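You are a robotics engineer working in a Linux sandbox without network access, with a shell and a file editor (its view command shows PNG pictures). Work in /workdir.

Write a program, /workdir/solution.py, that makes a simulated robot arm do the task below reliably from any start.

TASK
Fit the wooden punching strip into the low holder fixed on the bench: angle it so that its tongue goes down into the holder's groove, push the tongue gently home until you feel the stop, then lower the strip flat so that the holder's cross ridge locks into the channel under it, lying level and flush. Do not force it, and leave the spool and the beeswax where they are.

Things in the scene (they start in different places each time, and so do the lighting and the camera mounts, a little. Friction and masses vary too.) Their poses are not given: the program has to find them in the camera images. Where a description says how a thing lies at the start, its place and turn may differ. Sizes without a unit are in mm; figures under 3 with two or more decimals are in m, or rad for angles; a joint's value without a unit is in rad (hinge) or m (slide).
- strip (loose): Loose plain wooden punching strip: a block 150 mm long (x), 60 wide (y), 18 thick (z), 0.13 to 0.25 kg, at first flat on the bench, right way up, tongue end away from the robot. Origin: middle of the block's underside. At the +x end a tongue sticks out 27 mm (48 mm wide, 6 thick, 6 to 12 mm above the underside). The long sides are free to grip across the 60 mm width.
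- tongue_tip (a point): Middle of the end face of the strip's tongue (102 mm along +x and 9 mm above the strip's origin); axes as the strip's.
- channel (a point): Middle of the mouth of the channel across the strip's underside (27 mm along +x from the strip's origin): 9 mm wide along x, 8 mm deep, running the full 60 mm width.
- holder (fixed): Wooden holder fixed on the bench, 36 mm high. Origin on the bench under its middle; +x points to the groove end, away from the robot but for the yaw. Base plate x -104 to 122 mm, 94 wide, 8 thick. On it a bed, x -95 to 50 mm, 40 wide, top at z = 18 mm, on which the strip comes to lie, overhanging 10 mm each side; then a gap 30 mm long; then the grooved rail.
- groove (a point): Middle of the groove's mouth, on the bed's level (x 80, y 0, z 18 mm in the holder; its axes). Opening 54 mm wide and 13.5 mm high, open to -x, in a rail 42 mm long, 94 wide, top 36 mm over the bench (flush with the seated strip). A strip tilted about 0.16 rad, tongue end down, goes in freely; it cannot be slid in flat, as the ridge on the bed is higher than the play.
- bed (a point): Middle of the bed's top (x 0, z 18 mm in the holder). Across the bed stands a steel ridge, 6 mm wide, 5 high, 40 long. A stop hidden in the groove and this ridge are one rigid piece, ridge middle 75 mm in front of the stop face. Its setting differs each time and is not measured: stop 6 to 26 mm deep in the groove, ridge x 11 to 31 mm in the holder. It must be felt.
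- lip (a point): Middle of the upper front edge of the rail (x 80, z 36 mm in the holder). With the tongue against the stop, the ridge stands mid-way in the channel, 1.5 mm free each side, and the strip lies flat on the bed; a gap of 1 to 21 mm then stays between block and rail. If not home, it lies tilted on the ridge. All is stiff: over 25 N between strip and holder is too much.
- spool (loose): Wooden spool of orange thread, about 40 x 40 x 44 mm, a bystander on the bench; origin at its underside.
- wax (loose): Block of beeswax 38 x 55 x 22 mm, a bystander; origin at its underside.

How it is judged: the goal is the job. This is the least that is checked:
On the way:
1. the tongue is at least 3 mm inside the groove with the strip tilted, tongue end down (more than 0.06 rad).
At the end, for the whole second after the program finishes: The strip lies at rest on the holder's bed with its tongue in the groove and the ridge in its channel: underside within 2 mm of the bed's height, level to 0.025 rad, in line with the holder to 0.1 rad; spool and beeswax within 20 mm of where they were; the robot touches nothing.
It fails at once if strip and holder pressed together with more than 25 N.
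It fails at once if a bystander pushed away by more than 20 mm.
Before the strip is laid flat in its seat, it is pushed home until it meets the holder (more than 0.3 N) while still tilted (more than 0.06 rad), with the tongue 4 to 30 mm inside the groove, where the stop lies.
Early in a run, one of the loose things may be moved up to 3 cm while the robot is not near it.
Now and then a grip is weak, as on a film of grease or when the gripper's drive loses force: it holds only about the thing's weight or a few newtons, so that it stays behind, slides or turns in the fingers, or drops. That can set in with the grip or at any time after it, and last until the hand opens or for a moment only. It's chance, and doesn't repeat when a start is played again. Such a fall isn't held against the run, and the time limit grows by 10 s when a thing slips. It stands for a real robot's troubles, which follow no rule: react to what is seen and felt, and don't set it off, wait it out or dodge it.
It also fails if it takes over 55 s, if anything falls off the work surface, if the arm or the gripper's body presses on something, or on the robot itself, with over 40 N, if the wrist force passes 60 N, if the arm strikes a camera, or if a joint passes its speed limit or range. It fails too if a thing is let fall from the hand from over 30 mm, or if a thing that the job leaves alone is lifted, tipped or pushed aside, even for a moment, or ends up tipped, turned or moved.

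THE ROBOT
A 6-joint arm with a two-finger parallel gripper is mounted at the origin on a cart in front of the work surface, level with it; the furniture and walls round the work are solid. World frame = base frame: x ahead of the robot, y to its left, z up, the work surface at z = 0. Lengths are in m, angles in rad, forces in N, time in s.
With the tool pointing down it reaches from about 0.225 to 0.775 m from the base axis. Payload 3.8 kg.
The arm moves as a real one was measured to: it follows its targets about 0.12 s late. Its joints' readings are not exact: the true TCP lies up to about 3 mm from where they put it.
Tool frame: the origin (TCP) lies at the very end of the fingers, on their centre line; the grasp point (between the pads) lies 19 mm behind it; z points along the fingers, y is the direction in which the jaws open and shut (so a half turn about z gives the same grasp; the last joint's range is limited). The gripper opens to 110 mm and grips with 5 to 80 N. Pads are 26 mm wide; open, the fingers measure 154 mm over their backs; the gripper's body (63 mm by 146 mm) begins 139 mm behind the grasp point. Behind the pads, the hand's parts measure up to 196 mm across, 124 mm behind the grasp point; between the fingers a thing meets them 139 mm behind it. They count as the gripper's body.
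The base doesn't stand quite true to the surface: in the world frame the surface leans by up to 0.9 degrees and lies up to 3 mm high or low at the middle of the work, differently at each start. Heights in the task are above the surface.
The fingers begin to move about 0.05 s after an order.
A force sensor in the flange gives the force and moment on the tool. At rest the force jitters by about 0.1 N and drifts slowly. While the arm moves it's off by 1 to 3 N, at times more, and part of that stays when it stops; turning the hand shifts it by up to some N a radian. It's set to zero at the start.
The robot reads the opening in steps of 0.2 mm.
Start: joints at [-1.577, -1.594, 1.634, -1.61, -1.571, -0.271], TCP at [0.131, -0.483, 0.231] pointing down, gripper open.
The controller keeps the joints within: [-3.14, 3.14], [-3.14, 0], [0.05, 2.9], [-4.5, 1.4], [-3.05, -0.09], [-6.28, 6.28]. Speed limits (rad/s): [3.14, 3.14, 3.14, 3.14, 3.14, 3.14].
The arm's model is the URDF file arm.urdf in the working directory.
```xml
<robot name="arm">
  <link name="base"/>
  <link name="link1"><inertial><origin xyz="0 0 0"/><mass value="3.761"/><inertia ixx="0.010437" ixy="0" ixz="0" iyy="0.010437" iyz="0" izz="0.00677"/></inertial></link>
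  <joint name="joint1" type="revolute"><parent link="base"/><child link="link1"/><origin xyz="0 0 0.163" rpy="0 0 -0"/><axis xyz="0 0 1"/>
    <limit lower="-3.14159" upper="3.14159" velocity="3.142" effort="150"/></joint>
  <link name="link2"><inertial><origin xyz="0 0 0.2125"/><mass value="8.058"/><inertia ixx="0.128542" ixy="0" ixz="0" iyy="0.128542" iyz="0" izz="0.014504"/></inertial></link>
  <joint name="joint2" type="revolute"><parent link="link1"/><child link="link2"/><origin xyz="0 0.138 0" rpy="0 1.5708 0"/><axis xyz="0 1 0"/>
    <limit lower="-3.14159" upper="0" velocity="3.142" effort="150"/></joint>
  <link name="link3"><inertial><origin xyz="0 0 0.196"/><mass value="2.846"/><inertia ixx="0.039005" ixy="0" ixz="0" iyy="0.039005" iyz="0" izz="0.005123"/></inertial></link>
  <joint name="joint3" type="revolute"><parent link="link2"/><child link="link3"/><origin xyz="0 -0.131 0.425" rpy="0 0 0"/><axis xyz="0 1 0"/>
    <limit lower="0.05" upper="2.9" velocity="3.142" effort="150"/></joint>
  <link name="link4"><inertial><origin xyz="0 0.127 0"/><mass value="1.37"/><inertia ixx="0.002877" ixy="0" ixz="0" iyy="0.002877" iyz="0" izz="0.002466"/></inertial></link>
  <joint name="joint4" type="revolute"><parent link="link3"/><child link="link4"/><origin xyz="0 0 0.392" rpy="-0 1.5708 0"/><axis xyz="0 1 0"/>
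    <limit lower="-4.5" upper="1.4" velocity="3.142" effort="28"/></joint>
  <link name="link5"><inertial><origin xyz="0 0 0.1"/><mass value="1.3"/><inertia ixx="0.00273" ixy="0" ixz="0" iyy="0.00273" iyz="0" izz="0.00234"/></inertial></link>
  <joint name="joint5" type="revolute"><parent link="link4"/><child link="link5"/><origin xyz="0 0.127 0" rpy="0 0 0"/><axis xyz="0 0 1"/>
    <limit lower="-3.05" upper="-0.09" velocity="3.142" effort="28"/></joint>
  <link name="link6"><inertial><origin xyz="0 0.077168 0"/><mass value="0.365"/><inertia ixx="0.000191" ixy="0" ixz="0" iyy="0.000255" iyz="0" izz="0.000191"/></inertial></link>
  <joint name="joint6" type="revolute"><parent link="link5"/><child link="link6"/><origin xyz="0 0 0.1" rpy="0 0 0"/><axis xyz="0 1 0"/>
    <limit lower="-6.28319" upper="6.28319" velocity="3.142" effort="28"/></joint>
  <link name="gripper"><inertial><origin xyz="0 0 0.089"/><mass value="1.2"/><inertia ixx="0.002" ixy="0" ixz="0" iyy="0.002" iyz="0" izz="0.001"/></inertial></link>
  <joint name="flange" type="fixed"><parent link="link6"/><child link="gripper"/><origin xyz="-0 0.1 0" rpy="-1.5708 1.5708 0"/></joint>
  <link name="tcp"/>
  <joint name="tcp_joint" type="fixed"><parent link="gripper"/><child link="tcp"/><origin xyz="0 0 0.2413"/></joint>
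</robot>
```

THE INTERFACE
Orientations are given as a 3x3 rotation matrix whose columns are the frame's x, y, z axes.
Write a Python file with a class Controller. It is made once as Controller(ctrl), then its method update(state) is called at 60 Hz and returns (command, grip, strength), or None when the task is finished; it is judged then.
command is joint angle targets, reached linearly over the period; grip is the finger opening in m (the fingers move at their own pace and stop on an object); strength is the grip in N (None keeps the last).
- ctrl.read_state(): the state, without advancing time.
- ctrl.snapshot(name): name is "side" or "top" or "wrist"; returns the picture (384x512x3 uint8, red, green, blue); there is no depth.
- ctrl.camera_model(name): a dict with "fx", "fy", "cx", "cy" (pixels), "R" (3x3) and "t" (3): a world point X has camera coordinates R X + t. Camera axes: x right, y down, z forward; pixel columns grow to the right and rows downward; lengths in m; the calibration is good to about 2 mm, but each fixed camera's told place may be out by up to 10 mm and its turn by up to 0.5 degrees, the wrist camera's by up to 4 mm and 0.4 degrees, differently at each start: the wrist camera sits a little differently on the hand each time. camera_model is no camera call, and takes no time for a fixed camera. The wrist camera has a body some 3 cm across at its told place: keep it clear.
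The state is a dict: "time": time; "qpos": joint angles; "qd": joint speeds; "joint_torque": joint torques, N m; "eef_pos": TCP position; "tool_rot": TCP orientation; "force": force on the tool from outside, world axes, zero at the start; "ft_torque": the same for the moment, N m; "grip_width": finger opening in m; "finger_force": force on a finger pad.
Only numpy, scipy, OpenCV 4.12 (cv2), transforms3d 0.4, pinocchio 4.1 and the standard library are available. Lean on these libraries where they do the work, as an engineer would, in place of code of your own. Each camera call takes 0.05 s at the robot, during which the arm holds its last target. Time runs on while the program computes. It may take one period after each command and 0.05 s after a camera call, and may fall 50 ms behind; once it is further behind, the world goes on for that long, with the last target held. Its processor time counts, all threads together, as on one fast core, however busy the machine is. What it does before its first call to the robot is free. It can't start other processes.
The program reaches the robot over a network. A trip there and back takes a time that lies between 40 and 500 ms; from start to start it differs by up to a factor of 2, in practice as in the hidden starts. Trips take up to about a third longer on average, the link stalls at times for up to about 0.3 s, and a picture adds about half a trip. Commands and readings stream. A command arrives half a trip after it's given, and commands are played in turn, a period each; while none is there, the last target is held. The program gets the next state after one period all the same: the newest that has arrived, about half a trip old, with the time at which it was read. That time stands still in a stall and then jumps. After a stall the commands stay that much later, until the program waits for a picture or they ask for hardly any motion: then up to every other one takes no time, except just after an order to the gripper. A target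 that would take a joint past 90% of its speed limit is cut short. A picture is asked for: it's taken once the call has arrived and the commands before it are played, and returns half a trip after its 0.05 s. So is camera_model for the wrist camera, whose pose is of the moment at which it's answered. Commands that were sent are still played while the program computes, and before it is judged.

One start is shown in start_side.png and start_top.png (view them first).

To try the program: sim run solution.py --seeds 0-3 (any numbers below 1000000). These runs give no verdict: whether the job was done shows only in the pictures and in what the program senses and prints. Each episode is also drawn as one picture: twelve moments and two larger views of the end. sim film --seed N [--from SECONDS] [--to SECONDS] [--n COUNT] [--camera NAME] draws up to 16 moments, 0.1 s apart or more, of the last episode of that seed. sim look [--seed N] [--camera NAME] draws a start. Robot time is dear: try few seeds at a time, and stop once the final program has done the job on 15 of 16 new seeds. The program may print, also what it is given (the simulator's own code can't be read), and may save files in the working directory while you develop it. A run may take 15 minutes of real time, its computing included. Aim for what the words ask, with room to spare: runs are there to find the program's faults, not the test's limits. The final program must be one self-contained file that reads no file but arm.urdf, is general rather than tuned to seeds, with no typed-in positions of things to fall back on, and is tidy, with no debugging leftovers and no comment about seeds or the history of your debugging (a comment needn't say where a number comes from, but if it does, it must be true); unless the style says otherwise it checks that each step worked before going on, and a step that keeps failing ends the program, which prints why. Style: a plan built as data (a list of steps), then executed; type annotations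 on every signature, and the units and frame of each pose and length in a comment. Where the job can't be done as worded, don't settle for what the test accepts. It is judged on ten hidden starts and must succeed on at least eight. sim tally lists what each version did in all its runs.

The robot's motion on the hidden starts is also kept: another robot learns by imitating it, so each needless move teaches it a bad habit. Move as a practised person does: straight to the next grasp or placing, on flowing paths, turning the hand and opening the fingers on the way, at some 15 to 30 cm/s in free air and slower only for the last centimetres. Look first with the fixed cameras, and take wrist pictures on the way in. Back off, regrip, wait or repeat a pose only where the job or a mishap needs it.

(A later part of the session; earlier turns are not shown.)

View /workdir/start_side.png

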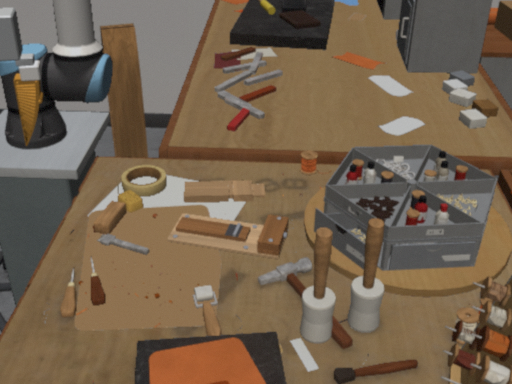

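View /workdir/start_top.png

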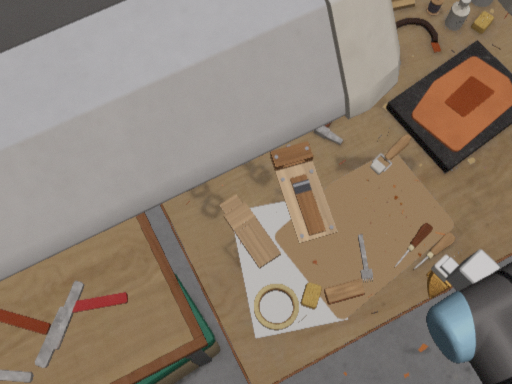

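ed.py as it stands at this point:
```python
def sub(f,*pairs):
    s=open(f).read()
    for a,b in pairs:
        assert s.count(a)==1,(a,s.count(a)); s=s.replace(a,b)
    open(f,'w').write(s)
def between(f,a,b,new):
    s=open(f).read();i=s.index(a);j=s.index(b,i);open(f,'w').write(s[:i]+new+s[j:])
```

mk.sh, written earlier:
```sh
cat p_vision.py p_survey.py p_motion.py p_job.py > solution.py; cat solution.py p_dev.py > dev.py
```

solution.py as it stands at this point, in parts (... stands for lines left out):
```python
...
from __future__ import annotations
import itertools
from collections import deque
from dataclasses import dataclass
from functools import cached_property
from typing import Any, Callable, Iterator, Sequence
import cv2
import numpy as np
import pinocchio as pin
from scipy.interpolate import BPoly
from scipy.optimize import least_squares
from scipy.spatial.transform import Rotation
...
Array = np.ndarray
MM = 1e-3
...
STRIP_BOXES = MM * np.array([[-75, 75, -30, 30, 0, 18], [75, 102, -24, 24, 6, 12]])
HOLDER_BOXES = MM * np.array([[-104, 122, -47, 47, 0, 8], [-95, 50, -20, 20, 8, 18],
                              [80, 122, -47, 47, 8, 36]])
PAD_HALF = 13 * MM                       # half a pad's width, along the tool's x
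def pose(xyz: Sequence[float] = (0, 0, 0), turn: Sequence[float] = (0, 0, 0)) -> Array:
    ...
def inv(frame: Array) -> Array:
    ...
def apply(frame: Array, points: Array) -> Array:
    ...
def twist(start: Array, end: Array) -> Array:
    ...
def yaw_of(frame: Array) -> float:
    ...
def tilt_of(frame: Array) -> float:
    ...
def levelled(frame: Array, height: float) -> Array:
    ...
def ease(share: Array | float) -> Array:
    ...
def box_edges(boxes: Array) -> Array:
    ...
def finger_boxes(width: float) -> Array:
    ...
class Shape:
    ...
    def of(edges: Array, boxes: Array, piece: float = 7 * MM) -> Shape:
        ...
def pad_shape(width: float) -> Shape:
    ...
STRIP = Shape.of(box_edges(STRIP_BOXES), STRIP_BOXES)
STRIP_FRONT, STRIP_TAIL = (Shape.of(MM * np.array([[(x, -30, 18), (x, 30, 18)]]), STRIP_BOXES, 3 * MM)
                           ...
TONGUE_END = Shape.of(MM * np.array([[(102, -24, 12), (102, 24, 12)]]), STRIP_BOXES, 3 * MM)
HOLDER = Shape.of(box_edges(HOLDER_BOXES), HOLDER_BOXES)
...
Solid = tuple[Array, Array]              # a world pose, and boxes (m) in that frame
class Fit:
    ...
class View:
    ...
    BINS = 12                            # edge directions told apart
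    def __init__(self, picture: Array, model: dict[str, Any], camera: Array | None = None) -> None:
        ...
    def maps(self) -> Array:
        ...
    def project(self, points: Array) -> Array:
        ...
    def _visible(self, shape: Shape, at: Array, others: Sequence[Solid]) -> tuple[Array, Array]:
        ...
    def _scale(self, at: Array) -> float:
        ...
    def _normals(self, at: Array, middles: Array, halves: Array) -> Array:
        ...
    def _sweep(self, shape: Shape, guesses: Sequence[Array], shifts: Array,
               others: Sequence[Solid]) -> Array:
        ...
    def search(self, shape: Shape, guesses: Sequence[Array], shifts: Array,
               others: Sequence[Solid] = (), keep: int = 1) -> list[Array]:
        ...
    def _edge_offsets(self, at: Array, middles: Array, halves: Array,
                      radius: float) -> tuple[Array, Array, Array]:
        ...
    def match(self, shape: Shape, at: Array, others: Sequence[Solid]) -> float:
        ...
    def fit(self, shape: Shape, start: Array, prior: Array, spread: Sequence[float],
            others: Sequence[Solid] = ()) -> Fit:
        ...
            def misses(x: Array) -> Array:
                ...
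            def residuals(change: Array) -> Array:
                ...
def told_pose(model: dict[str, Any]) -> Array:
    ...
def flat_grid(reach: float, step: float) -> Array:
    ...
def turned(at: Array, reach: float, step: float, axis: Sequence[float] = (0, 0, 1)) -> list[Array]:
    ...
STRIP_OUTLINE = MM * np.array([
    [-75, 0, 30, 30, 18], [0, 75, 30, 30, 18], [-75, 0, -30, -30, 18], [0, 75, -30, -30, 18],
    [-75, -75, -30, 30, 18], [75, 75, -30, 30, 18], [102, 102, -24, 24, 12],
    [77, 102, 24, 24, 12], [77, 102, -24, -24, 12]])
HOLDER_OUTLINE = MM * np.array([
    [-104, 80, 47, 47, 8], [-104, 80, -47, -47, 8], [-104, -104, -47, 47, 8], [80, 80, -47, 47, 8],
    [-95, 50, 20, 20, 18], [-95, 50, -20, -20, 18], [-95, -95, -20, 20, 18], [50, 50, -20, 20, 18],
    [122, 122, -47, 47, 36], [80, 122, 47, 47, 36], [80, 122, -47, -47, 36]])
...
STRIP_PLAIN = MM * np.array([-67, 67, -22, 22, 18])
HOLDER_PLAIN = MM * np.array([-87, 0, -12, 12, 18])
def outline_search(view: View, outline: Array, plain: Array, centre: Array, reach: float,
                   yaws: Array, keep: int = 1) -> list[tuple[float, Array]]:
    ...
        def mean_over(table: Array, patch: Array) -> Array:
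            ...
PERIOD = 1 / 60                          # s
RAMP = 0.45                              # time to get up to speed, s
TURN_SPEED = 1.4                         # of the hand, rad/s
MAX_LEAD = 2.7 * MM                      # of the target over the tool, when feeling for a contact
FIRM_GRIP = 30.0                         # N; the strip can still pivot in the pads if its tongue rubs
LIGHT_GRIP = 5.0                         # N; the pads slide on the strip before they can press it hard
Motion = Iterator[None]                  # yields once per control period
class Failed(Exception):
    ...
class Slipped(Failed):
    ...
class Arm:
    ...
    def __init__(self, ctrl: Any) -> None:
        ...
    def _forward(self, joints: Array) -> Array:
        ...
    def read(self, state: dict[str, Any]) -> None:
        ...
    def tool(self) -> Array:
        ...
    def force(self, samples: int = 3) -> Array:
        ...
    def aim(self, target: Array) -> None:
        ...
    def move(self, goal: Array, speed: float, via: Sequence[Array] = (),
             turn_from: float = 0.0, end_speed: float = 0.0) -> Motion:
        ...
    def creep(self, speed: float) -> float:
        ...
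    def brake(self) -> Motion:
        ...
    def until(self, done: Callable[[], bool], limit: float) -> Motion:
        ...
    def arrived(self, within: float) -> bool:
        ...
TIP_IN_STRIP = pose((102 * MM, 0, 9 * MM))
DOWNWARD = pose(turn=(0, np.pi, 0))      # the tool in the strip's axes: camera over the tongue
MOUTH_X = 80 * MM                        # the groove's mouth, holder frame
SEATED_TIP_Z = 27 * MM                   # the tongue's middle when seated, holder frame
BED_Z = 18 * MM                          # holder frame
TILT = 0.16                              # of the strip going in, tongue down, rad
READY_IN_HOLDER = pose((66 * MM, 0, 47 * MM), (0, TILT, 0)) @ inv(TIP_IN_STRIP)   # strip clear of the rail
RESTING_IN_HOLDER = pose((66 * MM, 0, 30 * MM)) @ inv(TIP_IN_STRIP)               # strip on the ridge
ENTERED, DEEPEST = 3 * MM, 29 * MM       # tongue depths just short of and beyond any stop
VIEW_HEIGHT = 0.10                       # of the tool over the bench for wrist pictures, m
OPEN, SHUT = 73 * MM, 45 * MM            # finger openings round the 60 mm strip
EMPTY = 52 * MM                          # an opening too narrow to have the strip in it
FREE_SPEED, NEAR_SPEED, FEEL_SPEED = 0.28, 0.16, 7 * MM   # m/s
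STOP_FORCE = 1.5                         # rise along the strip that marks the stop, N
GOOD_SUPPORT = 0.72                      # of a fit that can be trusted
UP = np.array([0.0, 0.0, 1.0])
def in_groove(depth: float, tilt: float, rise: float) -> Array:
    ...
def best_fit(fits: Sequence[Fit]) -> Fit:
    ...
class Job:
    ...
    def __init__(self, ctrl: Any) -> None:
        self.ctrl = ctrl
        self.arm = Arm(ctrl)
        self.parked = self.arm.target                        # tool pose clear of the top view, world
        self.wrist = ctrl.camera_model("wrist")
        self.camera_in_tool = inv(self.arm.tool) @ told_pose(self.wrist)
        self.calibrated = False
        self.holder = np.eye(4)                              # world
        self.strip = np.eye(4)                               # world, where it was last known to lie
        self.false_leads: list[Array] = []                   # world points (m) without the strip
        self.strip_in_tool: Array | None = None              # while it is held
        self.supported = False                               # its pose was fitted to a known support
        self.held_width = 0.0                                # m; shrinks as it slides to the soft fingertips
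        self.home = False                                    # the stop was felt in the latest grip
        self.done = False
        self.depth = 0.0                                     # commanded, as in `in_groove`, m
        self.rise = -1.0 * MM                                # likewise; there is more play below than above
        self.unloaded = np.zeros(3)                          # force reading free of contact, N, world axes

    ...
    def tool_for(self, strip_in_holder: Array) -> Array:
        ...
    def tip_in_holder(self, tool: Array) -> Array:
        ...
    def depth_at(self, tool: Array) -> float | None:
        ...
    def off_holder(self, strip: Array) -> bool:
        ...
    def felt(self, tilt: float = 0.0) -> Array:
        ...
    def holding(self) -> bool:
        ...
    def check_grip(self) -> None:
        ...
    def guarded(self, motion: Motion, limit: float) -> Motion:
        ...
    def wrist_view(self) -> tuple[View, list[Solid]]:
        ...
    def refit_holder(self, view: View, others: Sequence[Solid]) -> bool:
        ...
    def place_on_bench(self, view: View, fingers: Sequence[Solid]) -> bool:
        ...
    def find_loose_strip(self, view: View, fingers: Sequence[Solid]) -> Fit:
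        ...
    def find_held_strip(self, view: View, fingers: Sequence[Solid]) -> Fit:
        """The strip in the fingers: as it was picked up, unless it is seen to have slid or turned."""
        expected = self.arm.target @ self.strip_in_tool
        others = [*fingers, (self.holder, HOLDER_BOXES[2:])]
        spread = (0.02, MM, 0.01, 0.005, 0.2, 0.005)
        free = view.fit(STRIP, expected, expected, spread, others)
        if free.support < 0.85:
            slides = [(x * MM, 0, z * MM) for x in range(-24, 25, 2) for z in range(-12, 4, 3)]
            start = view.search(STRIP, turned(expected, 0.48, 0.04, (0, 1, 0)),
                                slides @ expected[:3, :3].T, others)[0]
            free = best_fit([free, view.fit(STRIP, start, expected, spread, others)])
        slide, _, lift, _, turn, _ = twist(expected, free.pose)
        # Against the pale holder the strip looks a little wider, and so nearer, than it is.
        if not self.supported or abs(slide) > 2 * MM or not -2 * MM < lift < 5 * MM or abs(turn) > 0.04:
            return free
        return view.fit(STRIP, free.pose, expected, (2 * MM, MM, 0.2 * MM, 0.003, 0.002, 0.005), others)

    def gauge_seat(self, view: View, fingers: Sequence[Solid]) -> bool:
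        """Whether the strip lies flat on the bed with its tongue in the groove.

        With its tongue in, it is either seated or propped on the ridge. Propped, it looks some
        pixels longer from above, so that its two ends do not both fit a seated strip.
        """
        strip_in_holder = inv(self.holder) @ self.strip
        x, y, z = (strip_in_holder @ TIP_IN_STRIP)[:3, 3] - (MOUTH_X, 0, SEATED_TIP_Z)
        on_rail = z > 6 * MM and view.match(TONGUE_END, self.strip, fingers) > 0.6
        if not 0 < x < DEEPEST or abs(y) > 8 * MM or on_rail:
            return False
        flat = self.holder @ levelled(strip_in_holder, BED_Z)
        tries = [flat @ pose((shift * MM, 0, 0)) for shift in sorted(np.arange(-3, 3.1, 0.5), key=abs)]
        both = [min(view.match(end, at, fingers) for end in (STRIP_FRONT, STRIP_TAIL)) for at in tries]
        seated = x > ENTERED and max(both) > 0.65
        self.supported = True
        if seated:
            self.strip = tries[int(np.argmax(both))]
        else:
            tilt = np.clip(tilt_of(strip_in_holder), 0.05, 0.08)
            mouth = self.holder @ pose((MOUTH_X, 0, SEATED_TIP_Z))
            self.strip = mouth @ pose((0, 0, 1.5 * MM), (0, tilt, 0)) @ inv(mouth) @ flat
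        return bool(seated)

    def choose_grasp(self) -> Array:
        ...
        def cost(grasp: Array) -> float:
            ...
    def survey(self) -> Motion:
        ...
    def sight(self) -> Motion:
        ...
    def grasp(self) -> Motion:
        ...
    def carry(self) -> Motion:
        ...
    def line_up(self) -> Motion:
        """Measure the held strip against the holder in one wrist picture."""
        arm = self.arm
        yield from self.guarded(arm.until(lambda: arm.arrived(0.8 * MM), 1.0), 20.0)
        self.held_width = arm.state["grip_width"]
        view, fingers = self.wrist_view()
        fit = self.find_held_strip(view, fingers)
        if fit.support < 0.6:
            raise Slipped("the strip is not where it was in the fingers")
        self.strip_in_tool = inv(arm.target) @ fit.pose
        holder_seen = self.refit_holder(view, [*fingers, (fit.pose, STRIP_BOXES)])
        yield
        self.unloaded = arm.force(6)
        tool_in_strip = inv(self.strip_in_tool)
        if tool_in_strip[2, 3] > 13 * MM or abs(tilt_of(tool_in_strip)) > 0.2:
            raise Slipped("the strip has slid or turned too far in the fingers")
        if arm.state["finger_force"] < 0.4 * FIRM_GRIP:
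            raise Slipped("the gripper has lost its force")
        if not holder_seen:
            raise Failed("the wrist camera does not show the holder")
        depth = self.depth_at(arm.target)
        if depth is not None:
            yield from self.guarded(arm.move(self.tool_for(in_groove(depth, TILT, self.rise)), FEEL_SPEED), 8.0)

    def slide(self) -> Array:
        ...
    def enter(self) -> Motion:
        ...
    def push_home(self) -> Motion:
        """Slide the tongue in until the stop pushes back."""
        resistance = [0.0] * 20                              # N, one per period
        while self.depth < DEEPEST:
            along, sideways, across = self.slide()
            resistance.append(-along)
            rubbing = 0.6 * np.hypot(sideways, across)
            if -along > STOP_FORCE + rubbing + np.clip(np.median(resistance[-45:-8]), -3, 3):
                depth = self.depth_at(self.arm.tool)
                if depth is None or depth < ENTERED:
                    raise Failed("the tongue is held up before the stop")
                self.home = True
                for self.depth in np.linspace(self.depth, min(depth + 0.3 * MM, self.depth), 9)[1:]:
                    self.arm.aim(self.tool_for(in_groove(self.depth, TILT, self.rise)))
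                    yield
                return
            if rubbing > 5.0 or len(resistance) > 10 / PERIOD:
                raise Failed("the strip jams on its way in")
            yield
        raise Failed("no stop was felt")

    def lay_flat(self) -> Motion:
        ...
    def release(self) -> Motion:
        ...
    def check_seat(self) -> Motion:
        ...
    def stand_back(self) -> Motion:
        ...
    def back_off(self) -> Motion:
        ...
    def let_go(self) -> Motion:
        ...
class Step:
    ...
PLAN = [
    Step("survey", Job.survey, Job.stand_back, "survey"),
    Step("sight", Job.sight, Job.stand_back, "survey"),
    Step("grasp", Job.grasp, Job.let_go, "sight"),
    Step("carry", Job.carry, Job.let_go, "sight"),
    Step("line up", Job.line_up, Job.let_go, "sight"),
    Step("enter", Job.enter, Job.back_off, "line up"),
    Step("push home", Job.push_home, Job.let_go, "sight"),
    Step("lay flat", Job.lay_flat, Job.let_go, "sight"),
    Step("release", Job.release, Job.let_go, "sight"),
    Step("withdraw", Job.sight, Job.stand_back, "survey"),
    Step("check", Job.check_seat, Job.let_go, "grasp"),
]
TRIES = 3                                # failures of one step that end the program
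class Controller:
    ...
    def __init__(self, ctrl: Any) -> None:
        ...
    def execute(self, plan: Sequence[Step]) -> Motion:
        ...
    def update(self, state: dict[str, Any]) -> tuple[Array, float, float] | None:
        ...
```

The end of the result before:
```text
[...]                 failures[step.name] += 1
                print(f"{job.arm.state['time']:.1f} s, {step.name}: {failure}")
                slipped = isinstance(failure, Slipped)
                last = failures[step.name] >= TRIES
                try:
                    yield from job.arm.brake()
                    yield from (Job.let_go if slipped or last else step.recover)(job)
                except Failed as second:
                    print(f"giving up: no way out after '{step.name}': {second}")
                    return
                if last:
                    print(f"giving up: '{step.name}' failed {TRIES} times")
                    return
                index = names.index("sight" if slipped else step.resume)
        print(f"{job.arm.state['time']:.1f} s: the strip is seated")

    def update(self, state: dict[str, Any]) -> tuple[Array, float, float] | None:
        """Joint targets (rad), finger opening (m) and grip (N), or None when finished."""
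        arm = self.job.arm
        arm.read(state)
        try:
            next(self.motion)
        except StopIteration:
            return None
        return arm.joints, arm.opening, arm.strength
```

```bash
cd /workdir; python3 - <<'E'
from ed import *
sub('p_job.py',("""        return view.fit(STRIP, free.pose, expected, (2 * MM, MM, 0.2 * MM, 0.003, 0.002, 0.005), others)
""","""        unmoved = view.fit(STRIP, free.pose, expected, (2 * MM, MM, 0.2 * MM, 0.003, 0.002, 0.005), others)
        return Fit(unmoved.pose, free.support, free.pieces)
"""),
("if not 0 < x < DEEPEST or","if not 0 < x < DEEPEST + 3 * MM or"),
("seated = x > ENTERED and max(both) > 0.65","seated = max(both) > 0.65"),("return bool(seated)","return seated"),
("""            yield from self.guarded(arm.move(self.tool_for(in_groove(depth, TILT, self.rise)), FEEL_SPEED), 8.0)
""","""            goal = self.tool_for(in_groove(depth, TILT, self.rise))
            yield from self.guarded(arm.move(goal, FEEL_SPEED), 8.0)
"""),
("""                for self.depth in np.linspace(self.depth, min(depth + 0.3 * MM, self.depth), 9)[1:]:
                    self.arm.aim(self.tool_for(in_groove(self.depth, TILT, self.rise)))
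""","""                # The target ran on while the reading was under way: ease back to a light touch.
                overrun, self.depth = self.depth, min(depth + 0.3 * MM, self.depth)
                for eased in np.linspace(overrun, self.depth, 9)[1:]:
                    self.arm.aim(self.tool_for(in_groove(eased, TILT, self.rise)))
"""),
("""        self.held_width = 0.0                                # m; shrinks as it slides to the soft fingertips""","""        self.held_width = 0.0                                # finger opening on it, m; changes if it slides"""),
("""        self.done = False
""","""        self.done = False                                    # pushed home, and then seen seated
"""),
("""    def gauge_seat""","""    def gauge_seat"""),
("""pixels longer from above, so that its two ends do not both fit a seated strip.
""","""pixels longer from above, so that its two ends do not both fit a seated strip. Either way
        its pose is corrected to match.
"""))
E
sh mk.sh; awk 'length>110{print FNR": "length}' solution.py; python3 - <<'E'
import ast
t=ast.parse(open('/workdir/solution.py').read())
for n in ast.walk(t):
    if isinstance(n,ast.FunctionDef) and (n.returns is None or any(a.annotation is None and a.arg!='self' for a in n.args.args)): print('unannotated',n.name)
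src=open('/workdir/solution.py').read();import re
names={n.name for n in ast.walk(t) if isinstance(n,(ast.FunctionDef,ast.ClassDef))}|{x.id for n in t.body if isinstance(n,ast.Assign) for g in n.targets for x in ast.walk(g) if isinstance(x,ast.Name)}|{a.asname or a.name for n in t.body if isinstance(n,(ast.Import,ast.ImportFrom)) for a in n.names}
print([n for n in names if len(re.findall(r'\b'+n+r'\b',src))<2])
E
sim run solution.py --seeds 100-107
```

```text
['update', 'annotations', 'Controller']
seed 100: ran (15.5 s, 0.5 s of it while the program computed)
  peaks (forces smoothed over 0.04 s; joint_speed as a share of its limit): {'wrist_N': 8.21, 'joint_speed': 0.3}
  printed:
    13.9 s: the strip is seated
seed 101: ran (16.06 s, 0.99 s of it while the program computed)
  peaks (forces smoothed over 0.04 s; joint_speed as a share of its limit): {'wrist_N': 8.67, 'joint_speed': 0.19}
  printed:
    14.0 s: the strip is seated
seed 102: ran (14.17 s, 0.61 s of it while the program computed)
  peaks (forces smoothed over 0.04 s; joint_speed as a share of its limit): {'wrist_N': 9.29, 'joint_speed': 0.17}
  printed:
    11.1 s, lay flat: the strip comes to rest tilted
    12.4 s: the strip is seated
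seed 103: ran (16.44 s, 0.95 s of it while the program computed)
  peaks (forces smoothed over 0.04 s; joint_speed as a share of its limit): {'wrist_N': 9.66, 'joint_speed': 0.2}
  printed:
    14.3 s: the strip is seated
seed 104: ran (16.23 s, 1.02 s of it while the program computed)
  peaks (forces smoothed over 0.04 s; joint_speed as a share of its limit): {'wrist_N': 9.58, 'joint_speed': 0.19}
  printed:
    14.1 s: the strip is seated
seed 105: ran (16.05 s, 0.35 s of it while the program computed)
  peaks (forces smoothed over 0.04 s; joint_speed as a share of its limit): {'wrist_N': 9.4, 'joint_speed': 0.26}
  printed:
    14.4 s: the strip is seated
seed 106: ran (17.74 s, 0.77 s of it while the program computed)
  peaks (forces smoothed over 0.04 s; joint_speed as a share of its limit): {'wrist_N': 7.63, 'joint_speed': 0.21}
  printed:
    15.8 s: the strip is seated
seed 107: ran (17.25 s, 0.37 s of it while the program computed)
  peaks (forces smoothed over 0.04 s; joint_speed as a share of its limit): {'wrist_N': 10.74, 'joint_speed': 0.47}
  printed:
    15.6 s: the strip is seated
seed 100 drawn, picture: /workdir/pics/film_37_100.png
seed 101 drawn, picture: /workdir/pics/film_37_101.png
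seed 102 drawn, picture: /workdir/pics/film_37_102.png
seed 103 drawn, picture: /workdir/pics/film_37_103.png
seed 104 drawn, picture: /workdir/pics/film_37_104.png
seed 105 drawn, picture: /workdir/pics/film_37_105.png
seed 106 drawn, picture: /workdir/pics/film_37_106.png
seed 107 drawn, picture: /workdir/pics/film_37_107.png
8 run
```

```bash
cd /workdir; cat > fin.py <<'E'
import cv2,numpy as np,sys
ims=[]
for f in sys.argv[1:]:
    im=cv2.imread(f)[675:1125,130:430].copy();im=cv2.resize(im,None,fx=1.5,fy=1.5);cv2.putText(im,f.split('_')[-1][:-4],(5,25),0,.8,(255,255,255),2);ims.append(im)
cv2.imwrite('m1.png',np.vstack([np.hstack(ims[i:i+4]) for i in range(0,len(ims),4)]))
E
python3 fin.py pics/film_37_10*.png; sim film --seed 102 --from 8.5 --to 12.5 --n 12 --camera wrist
```

View /workdir/m1.png

View /workdir/pics/film_37_102.png

```text
picture: /workdir/pics/part_2_102.png
```

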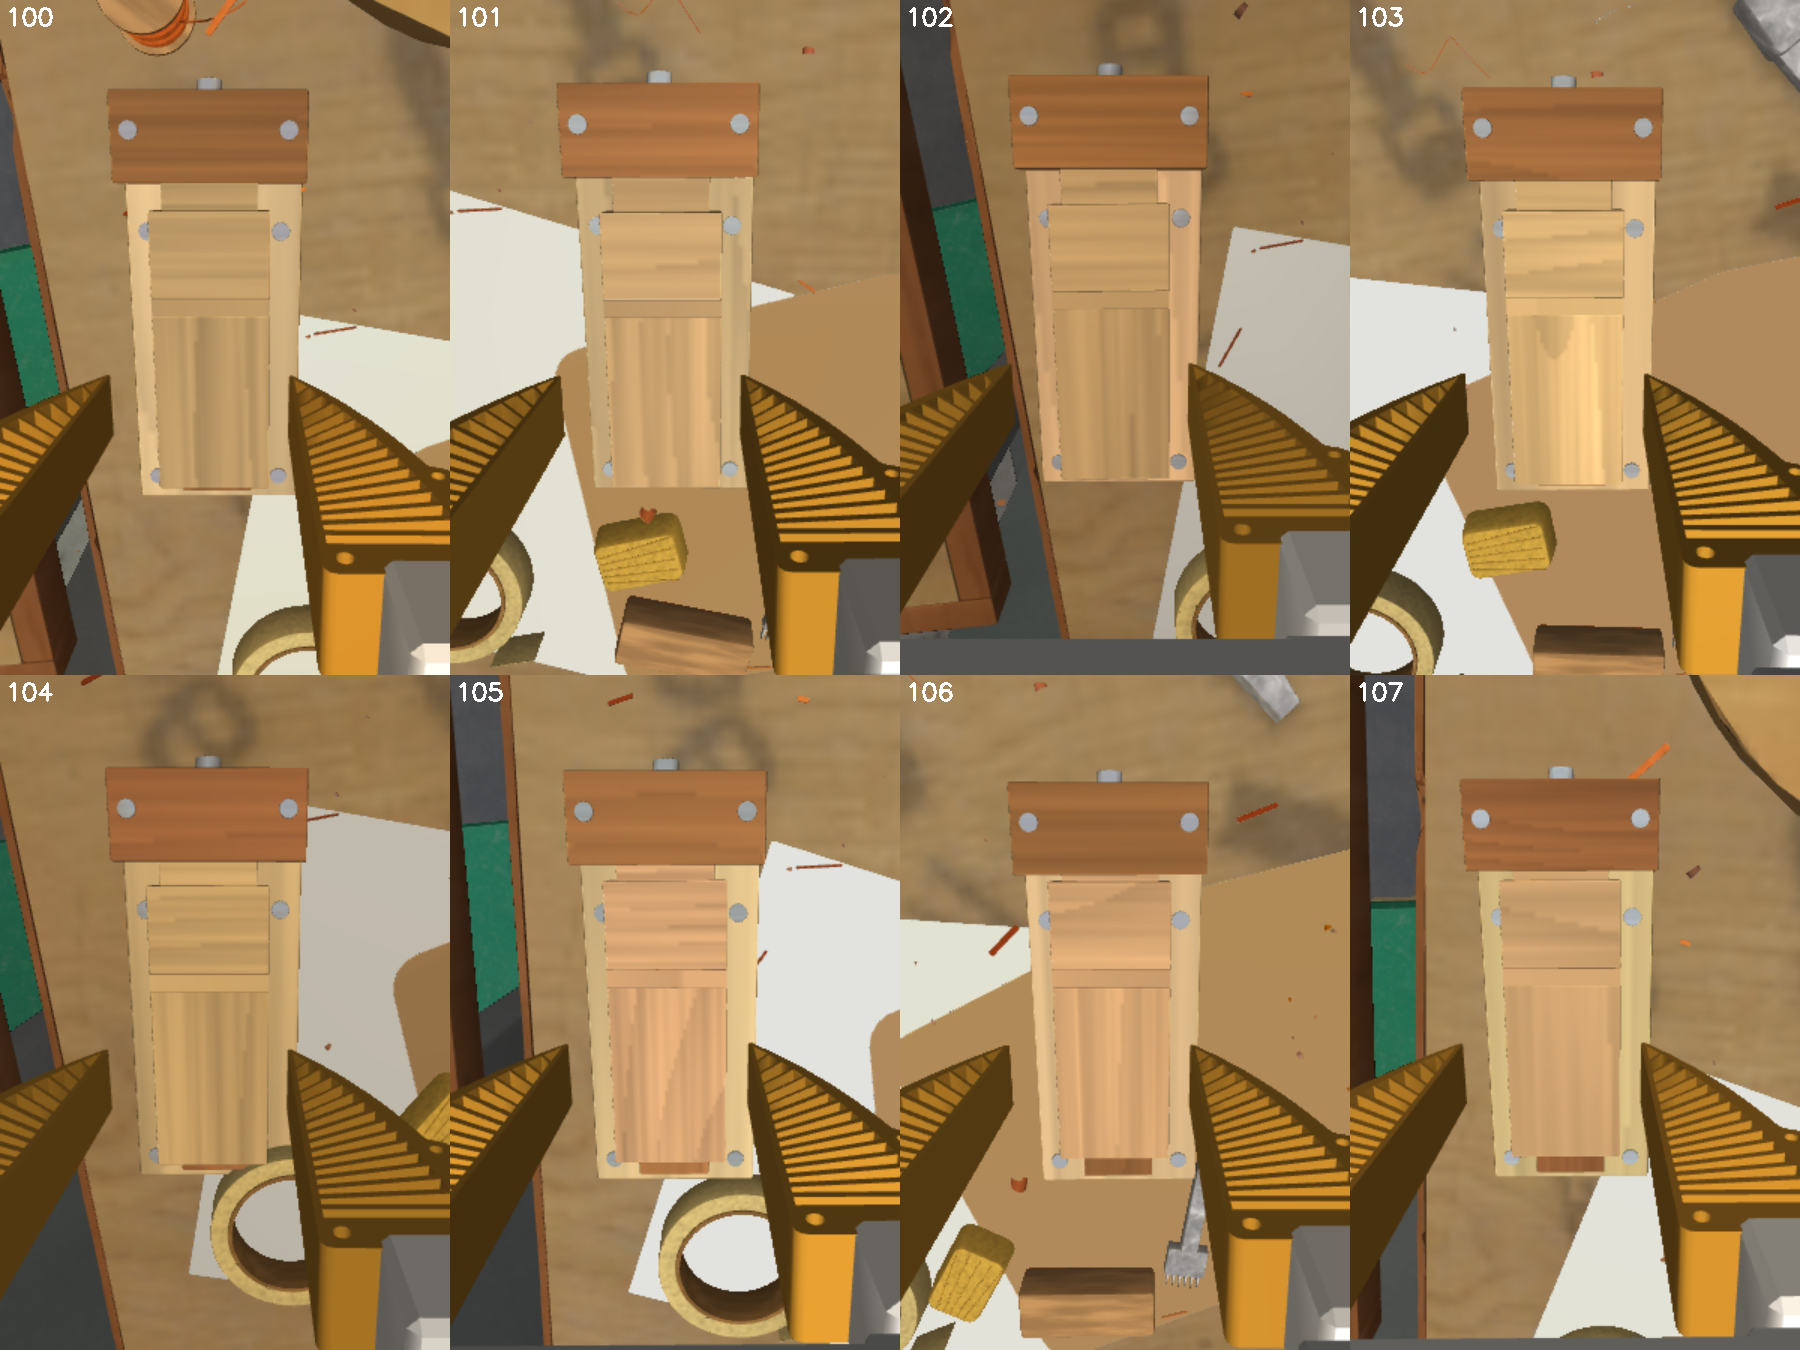

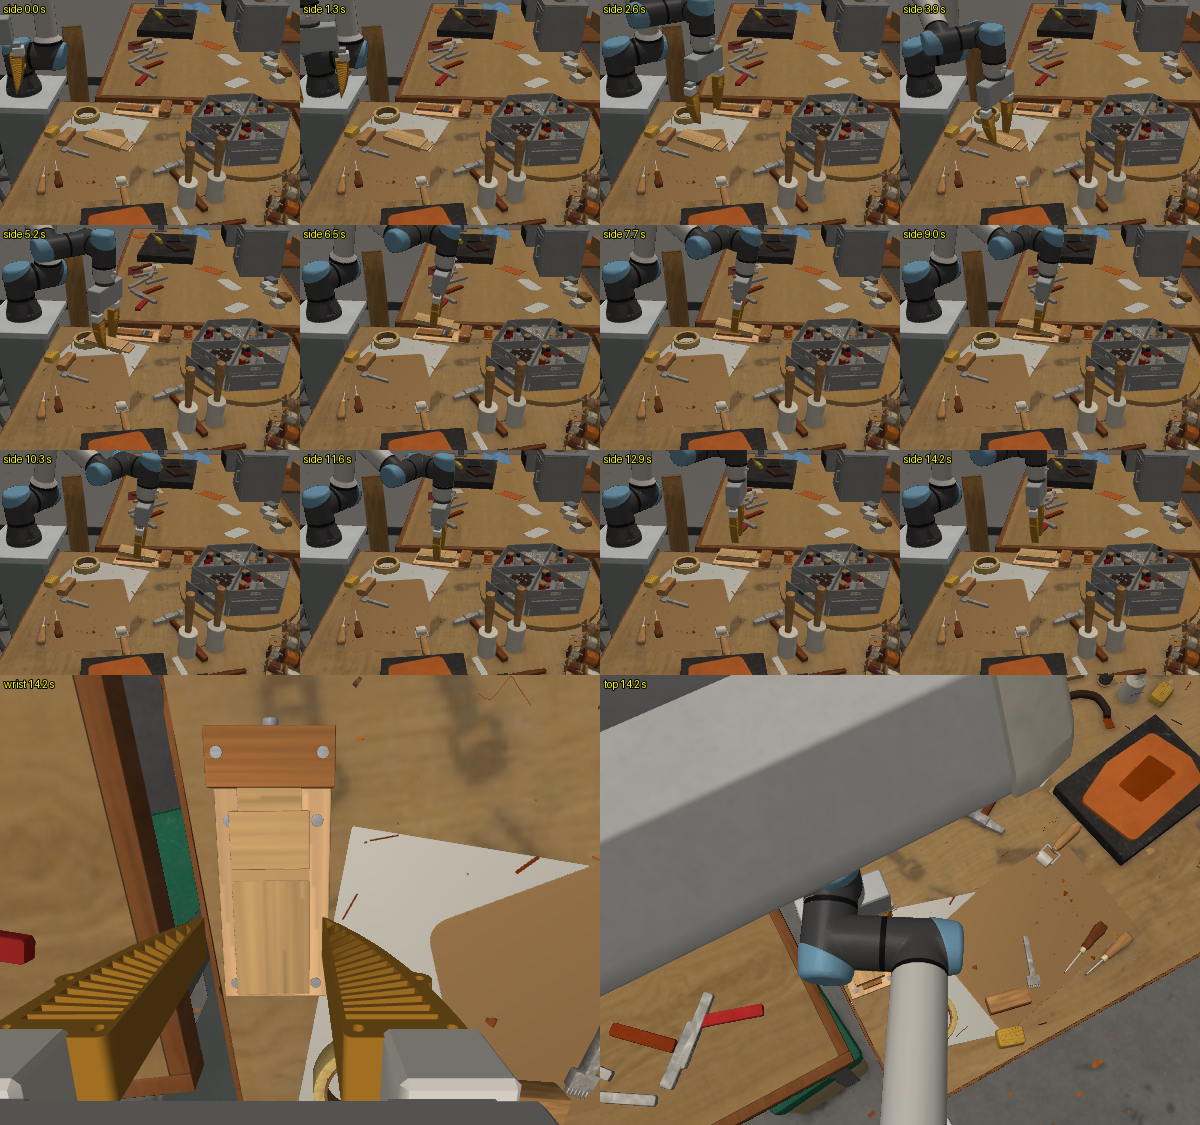

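View /workdir/pics/part_2_102.png

```bash
cd /workdir; sim run solution.py --seeds 108-115 | tee out.txt | grep -v drawn; python3 fin.py $(grep drawn out.txt | sed 's/.*picture: //'); sim tally | tail -4
```

View /workdir/m1.png

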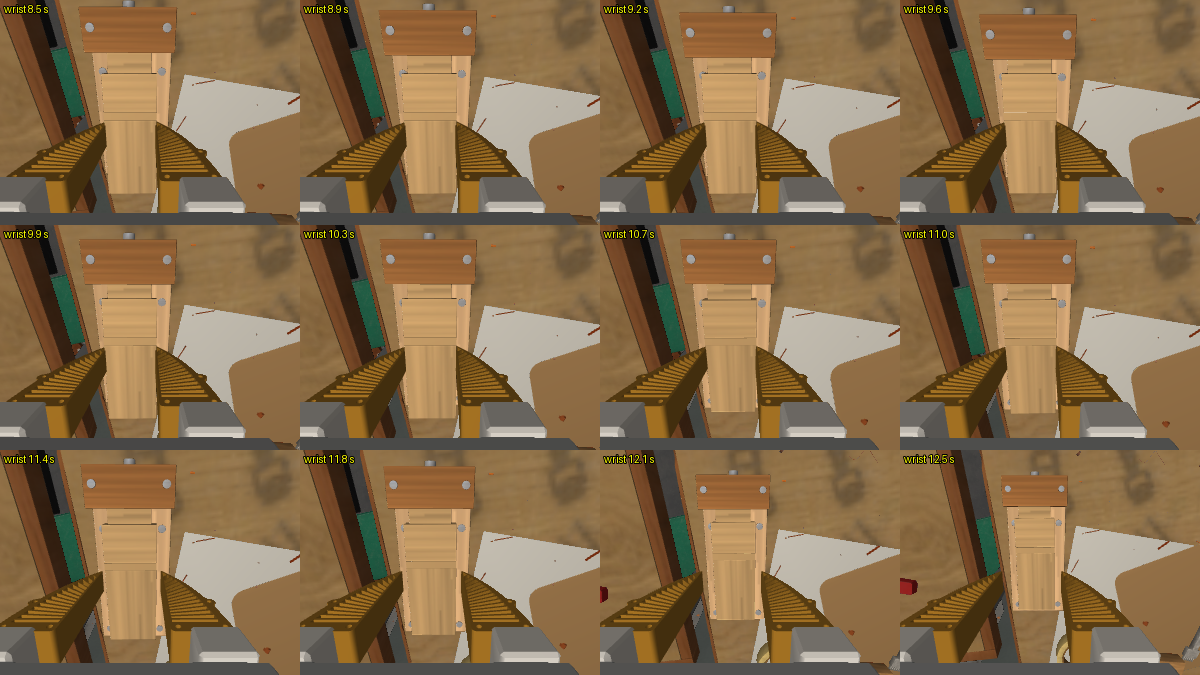

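```text
seed 108: ran (16.05 s, 1.08 s of it while the program computed)
  peaks (forces smoothed over 0.04 s; joint_speed as a share of its limit): {'wrist_N': 9.26, 'joint_speed': 0.37}
  printed:
    13.8 s: the strip is seated
seed 109: ran (17.19 s, 0.58 s of it while the program computed)
  peaks (forces smoothed over 0.04 s; joint_speed as a share of its limit): {'wrist_N': 9.82, 'joint_speed': 0.21}
  printed:
    15.5 s: the strip is seated
seed 110: ran (17.31 s, 0.82 s of it while the program computed)
  peaks (forces smoothed over 0.04 s; joint_speed as a share of its limit): {'wrist_N': 9.65, 'joint_speed': 0.31}
  printed:
    15.7 s: the strip is seated
seed 111: ran (15.87 s, 1.07 s of it while the program computed)
  peaks (forces smoothed over 0.04 s; joint_speed as a share of its limit): {'wrist_N': 8.45, 'joint_speed': 0.29}
  printed:
    14.3 s: the strip is seated
seed 112: ran (16.99 s, 0.48 s of it while the program computed)
  peaks (forces smoothed over 0.04 s; joint_speed as a share of its limit): {'wrist_N': 8.01, 'joint_speed': 0.26}
  printed:
    15.4 s: the strip is seated
seed 113: ran (17.32 s, 0.48 s of it while the program computed)
  peaks (forces smoothed over 0.04 s; joint_speed as a share of its limit): {'wrist_N': 9.83, 'joint_speed': 0.19}
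  printed:
    15.6 s: the strip is seated
seed 114: ran (14.08 s, 0.72 s of it while the program computed)
  peaks (forces smoothed over 0.04 s; joint_speed as a share of its limit): {'wrist_N': 7.74, 'joint_speed': 0.38}
  printed:
    12.4 s: the strip is seated
seed 115: ran (13.86 s, 0.61 s of it while the program computed)
  peaks (forces smoothed over 0.04 s; joint_speed as a share of its limit): {'wrist_N': 7.72, 'joint_speed': 0.2}
  printed:
    12.2 s: the strip is seated
8 run
version 14, f_false.py: 1 runs, on seeds 10; peak wrist force 11 N, highest fall 0 mm, largest shift of a thing to be left alone 0 mm
version 15, f_dropB.py: 1 runs, on seeds 22; peak wrist force 9 N, highest fall 24 mm, largest shift of a thing to be left alone 0 mm
version 16, dev.py: 2 runs, on seeds 19-20; peak wrist force 9 N, highest fall 0 mm, largest shift of a thing to be left alone 0 mm
version 17, solution.py as it stands: 16 runs, on seeds 100-115; peak wrist force 11 N, highest fall 0 mm, largest shift of a thing to be left alone 0 mm
```

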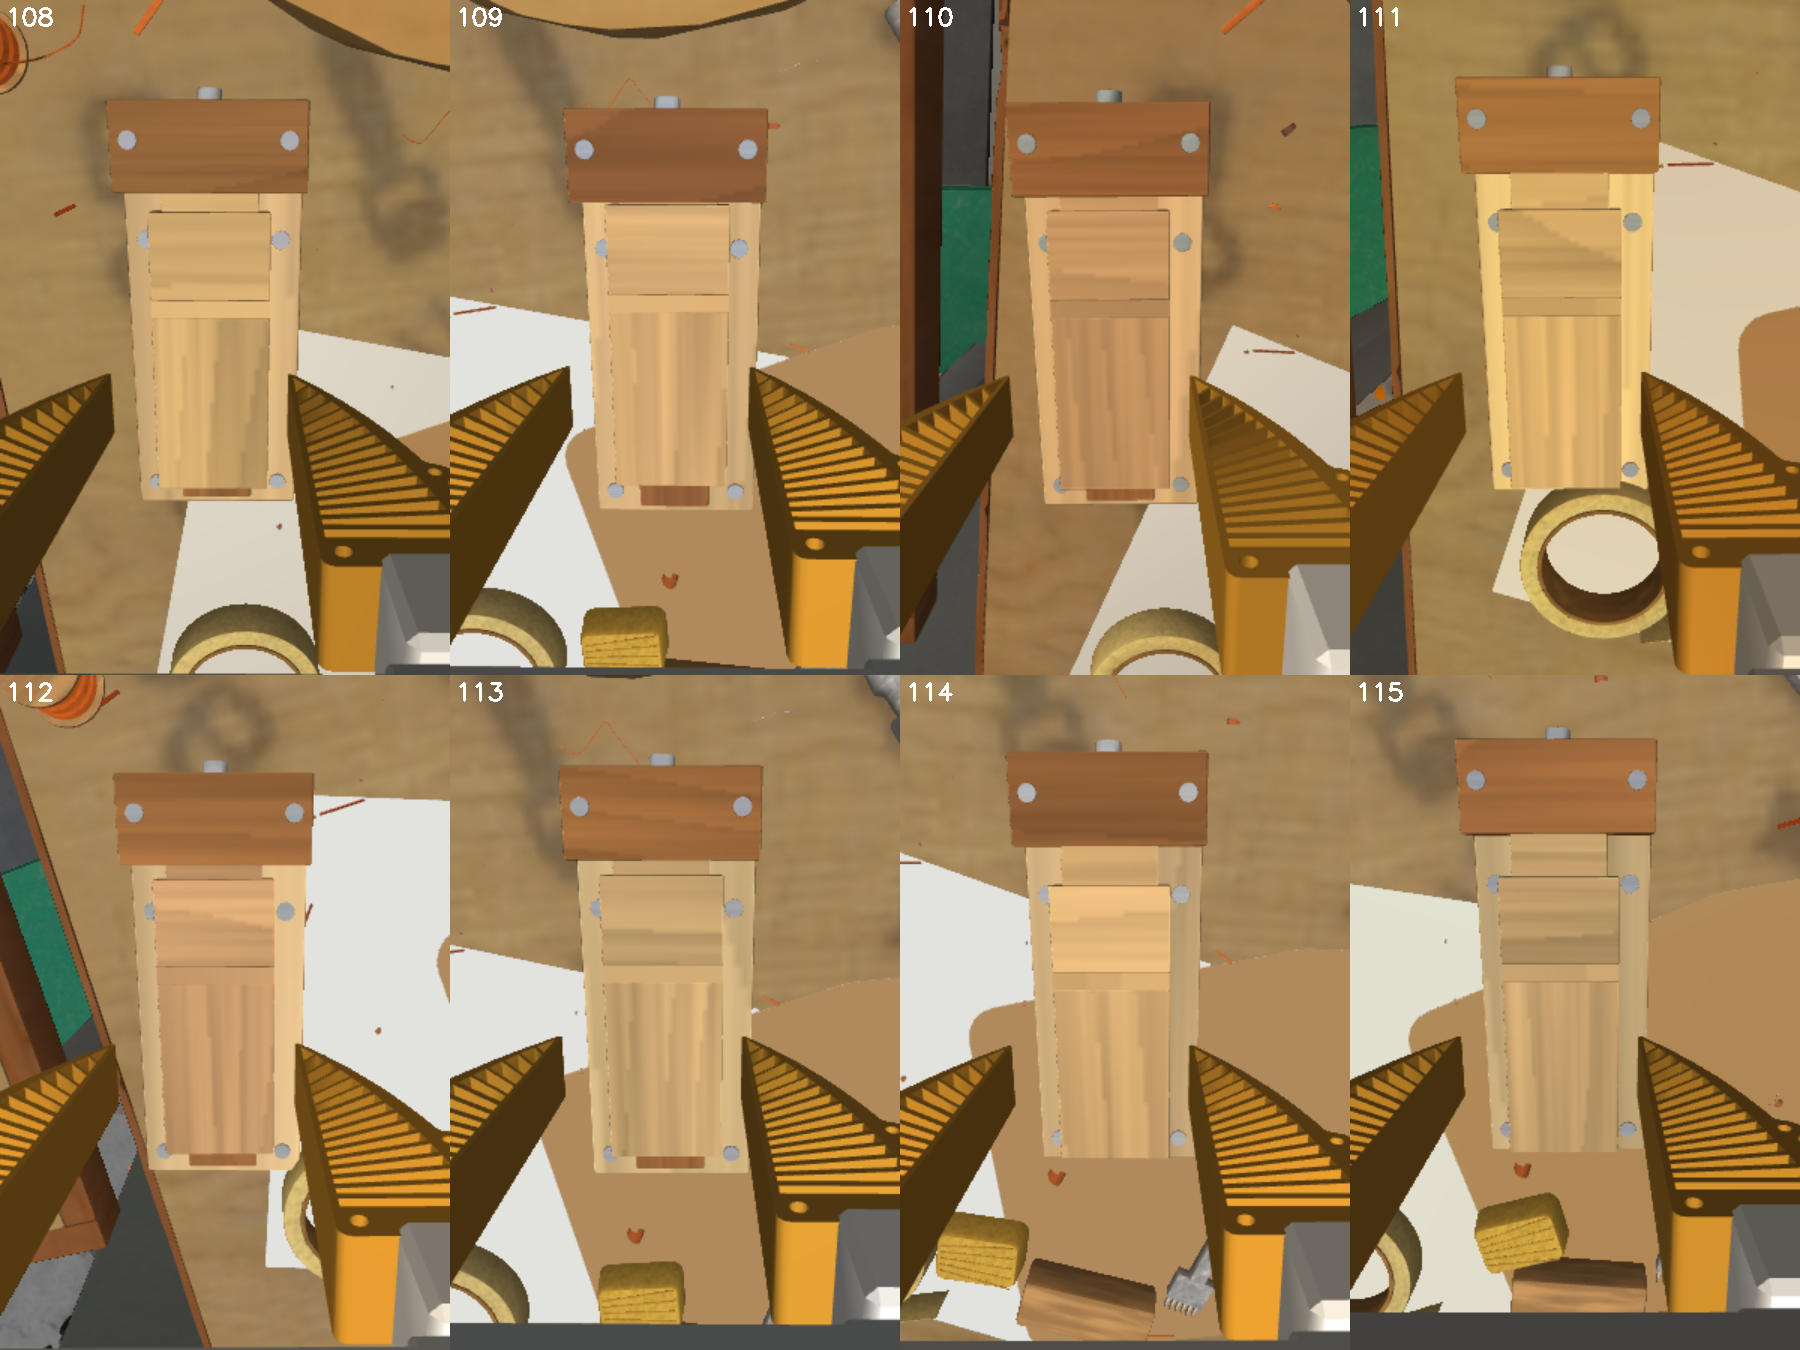

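```bash
cd /workdir; mkdir -p /tmp/dev && for f in *; do case $f in solution.py|arm.urdf|start_side.png|start_top.png|pics) ;; *) mv $f /tmp/dev/;; esac; done; ls; sim tally; grep -n -i -E "seed|debug|pickle" solution.py
```

```text
arm.urdf
pics
solution.py
start_side.png
start_top.png
versions 1-5: 17 runs
version 6, f_false.py: 1 runs, on seeds 12; peak wrist force 11 N, highest fall 0 mm, largest shift of a thing to be left alone 0 mm
version 7, f_dropA.py: 1 runs, on seeds 15; peak wrist force 10 N, highest fall 22 mm, largest shift of a thing to be left alone 0 mm
version 8, f_stay.py: 1 runs, on seeds 16; peak wrist force 11 N, highest fall 0 mm, largest shift of a thing to be left alone 0 mm
version 9, f_dropP.py: 1 runs, on seeds 13; peak wrist force 10 N, highest fall 1 mm, largest shift of a thing to be left alone 0 mm
version 10, f_dropB.py: 1 runs, on seeds 17; peak wrist force 10 N, highest fall 39 mm, largest shift of a thing to be left alone 0 mm
version 11, f_dropC.py: 1 runs, on seeds 18; peak wrist force 8 N, highest fall 39 mm, largest shift of a thing to be left alone 0 mm
version 12, f_high.py: 1 runs, on seeds 19; peak wrist force 12 N, highest fall 0 mm, largest shift of a thing to be left alone 0 mm
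version 13, f_dropP.py: 1 runs, on seeds 21; peak wrist force 10 N, highest fall 1 mm, largest shift of a thing to be left alone 0 mm
version 14, f_false.py: 1 runs, on seeds 10; peak wrist force 11 N, highest fall 0 mm, largest shift of a thing to be left alone 0 mm
version 15, f_dropB.py: 1 runs, on seeds 22; peak wrist force 9 N, highest fall 24 mm, largest shift of a thing to be left alone 0 mm
version 16, dev.py: 2 runs, on seeds 19-20; peak wrist force 9 N, highest fall 0 mm, largest shift of a thing to be left alone 0 mm
version 17, solution.py as it stands: 16 runs, on seeds 100-115; peak wrist force 11 N, highest fall 0 mm, largest shift of a thing to be left alone 0 mm
```

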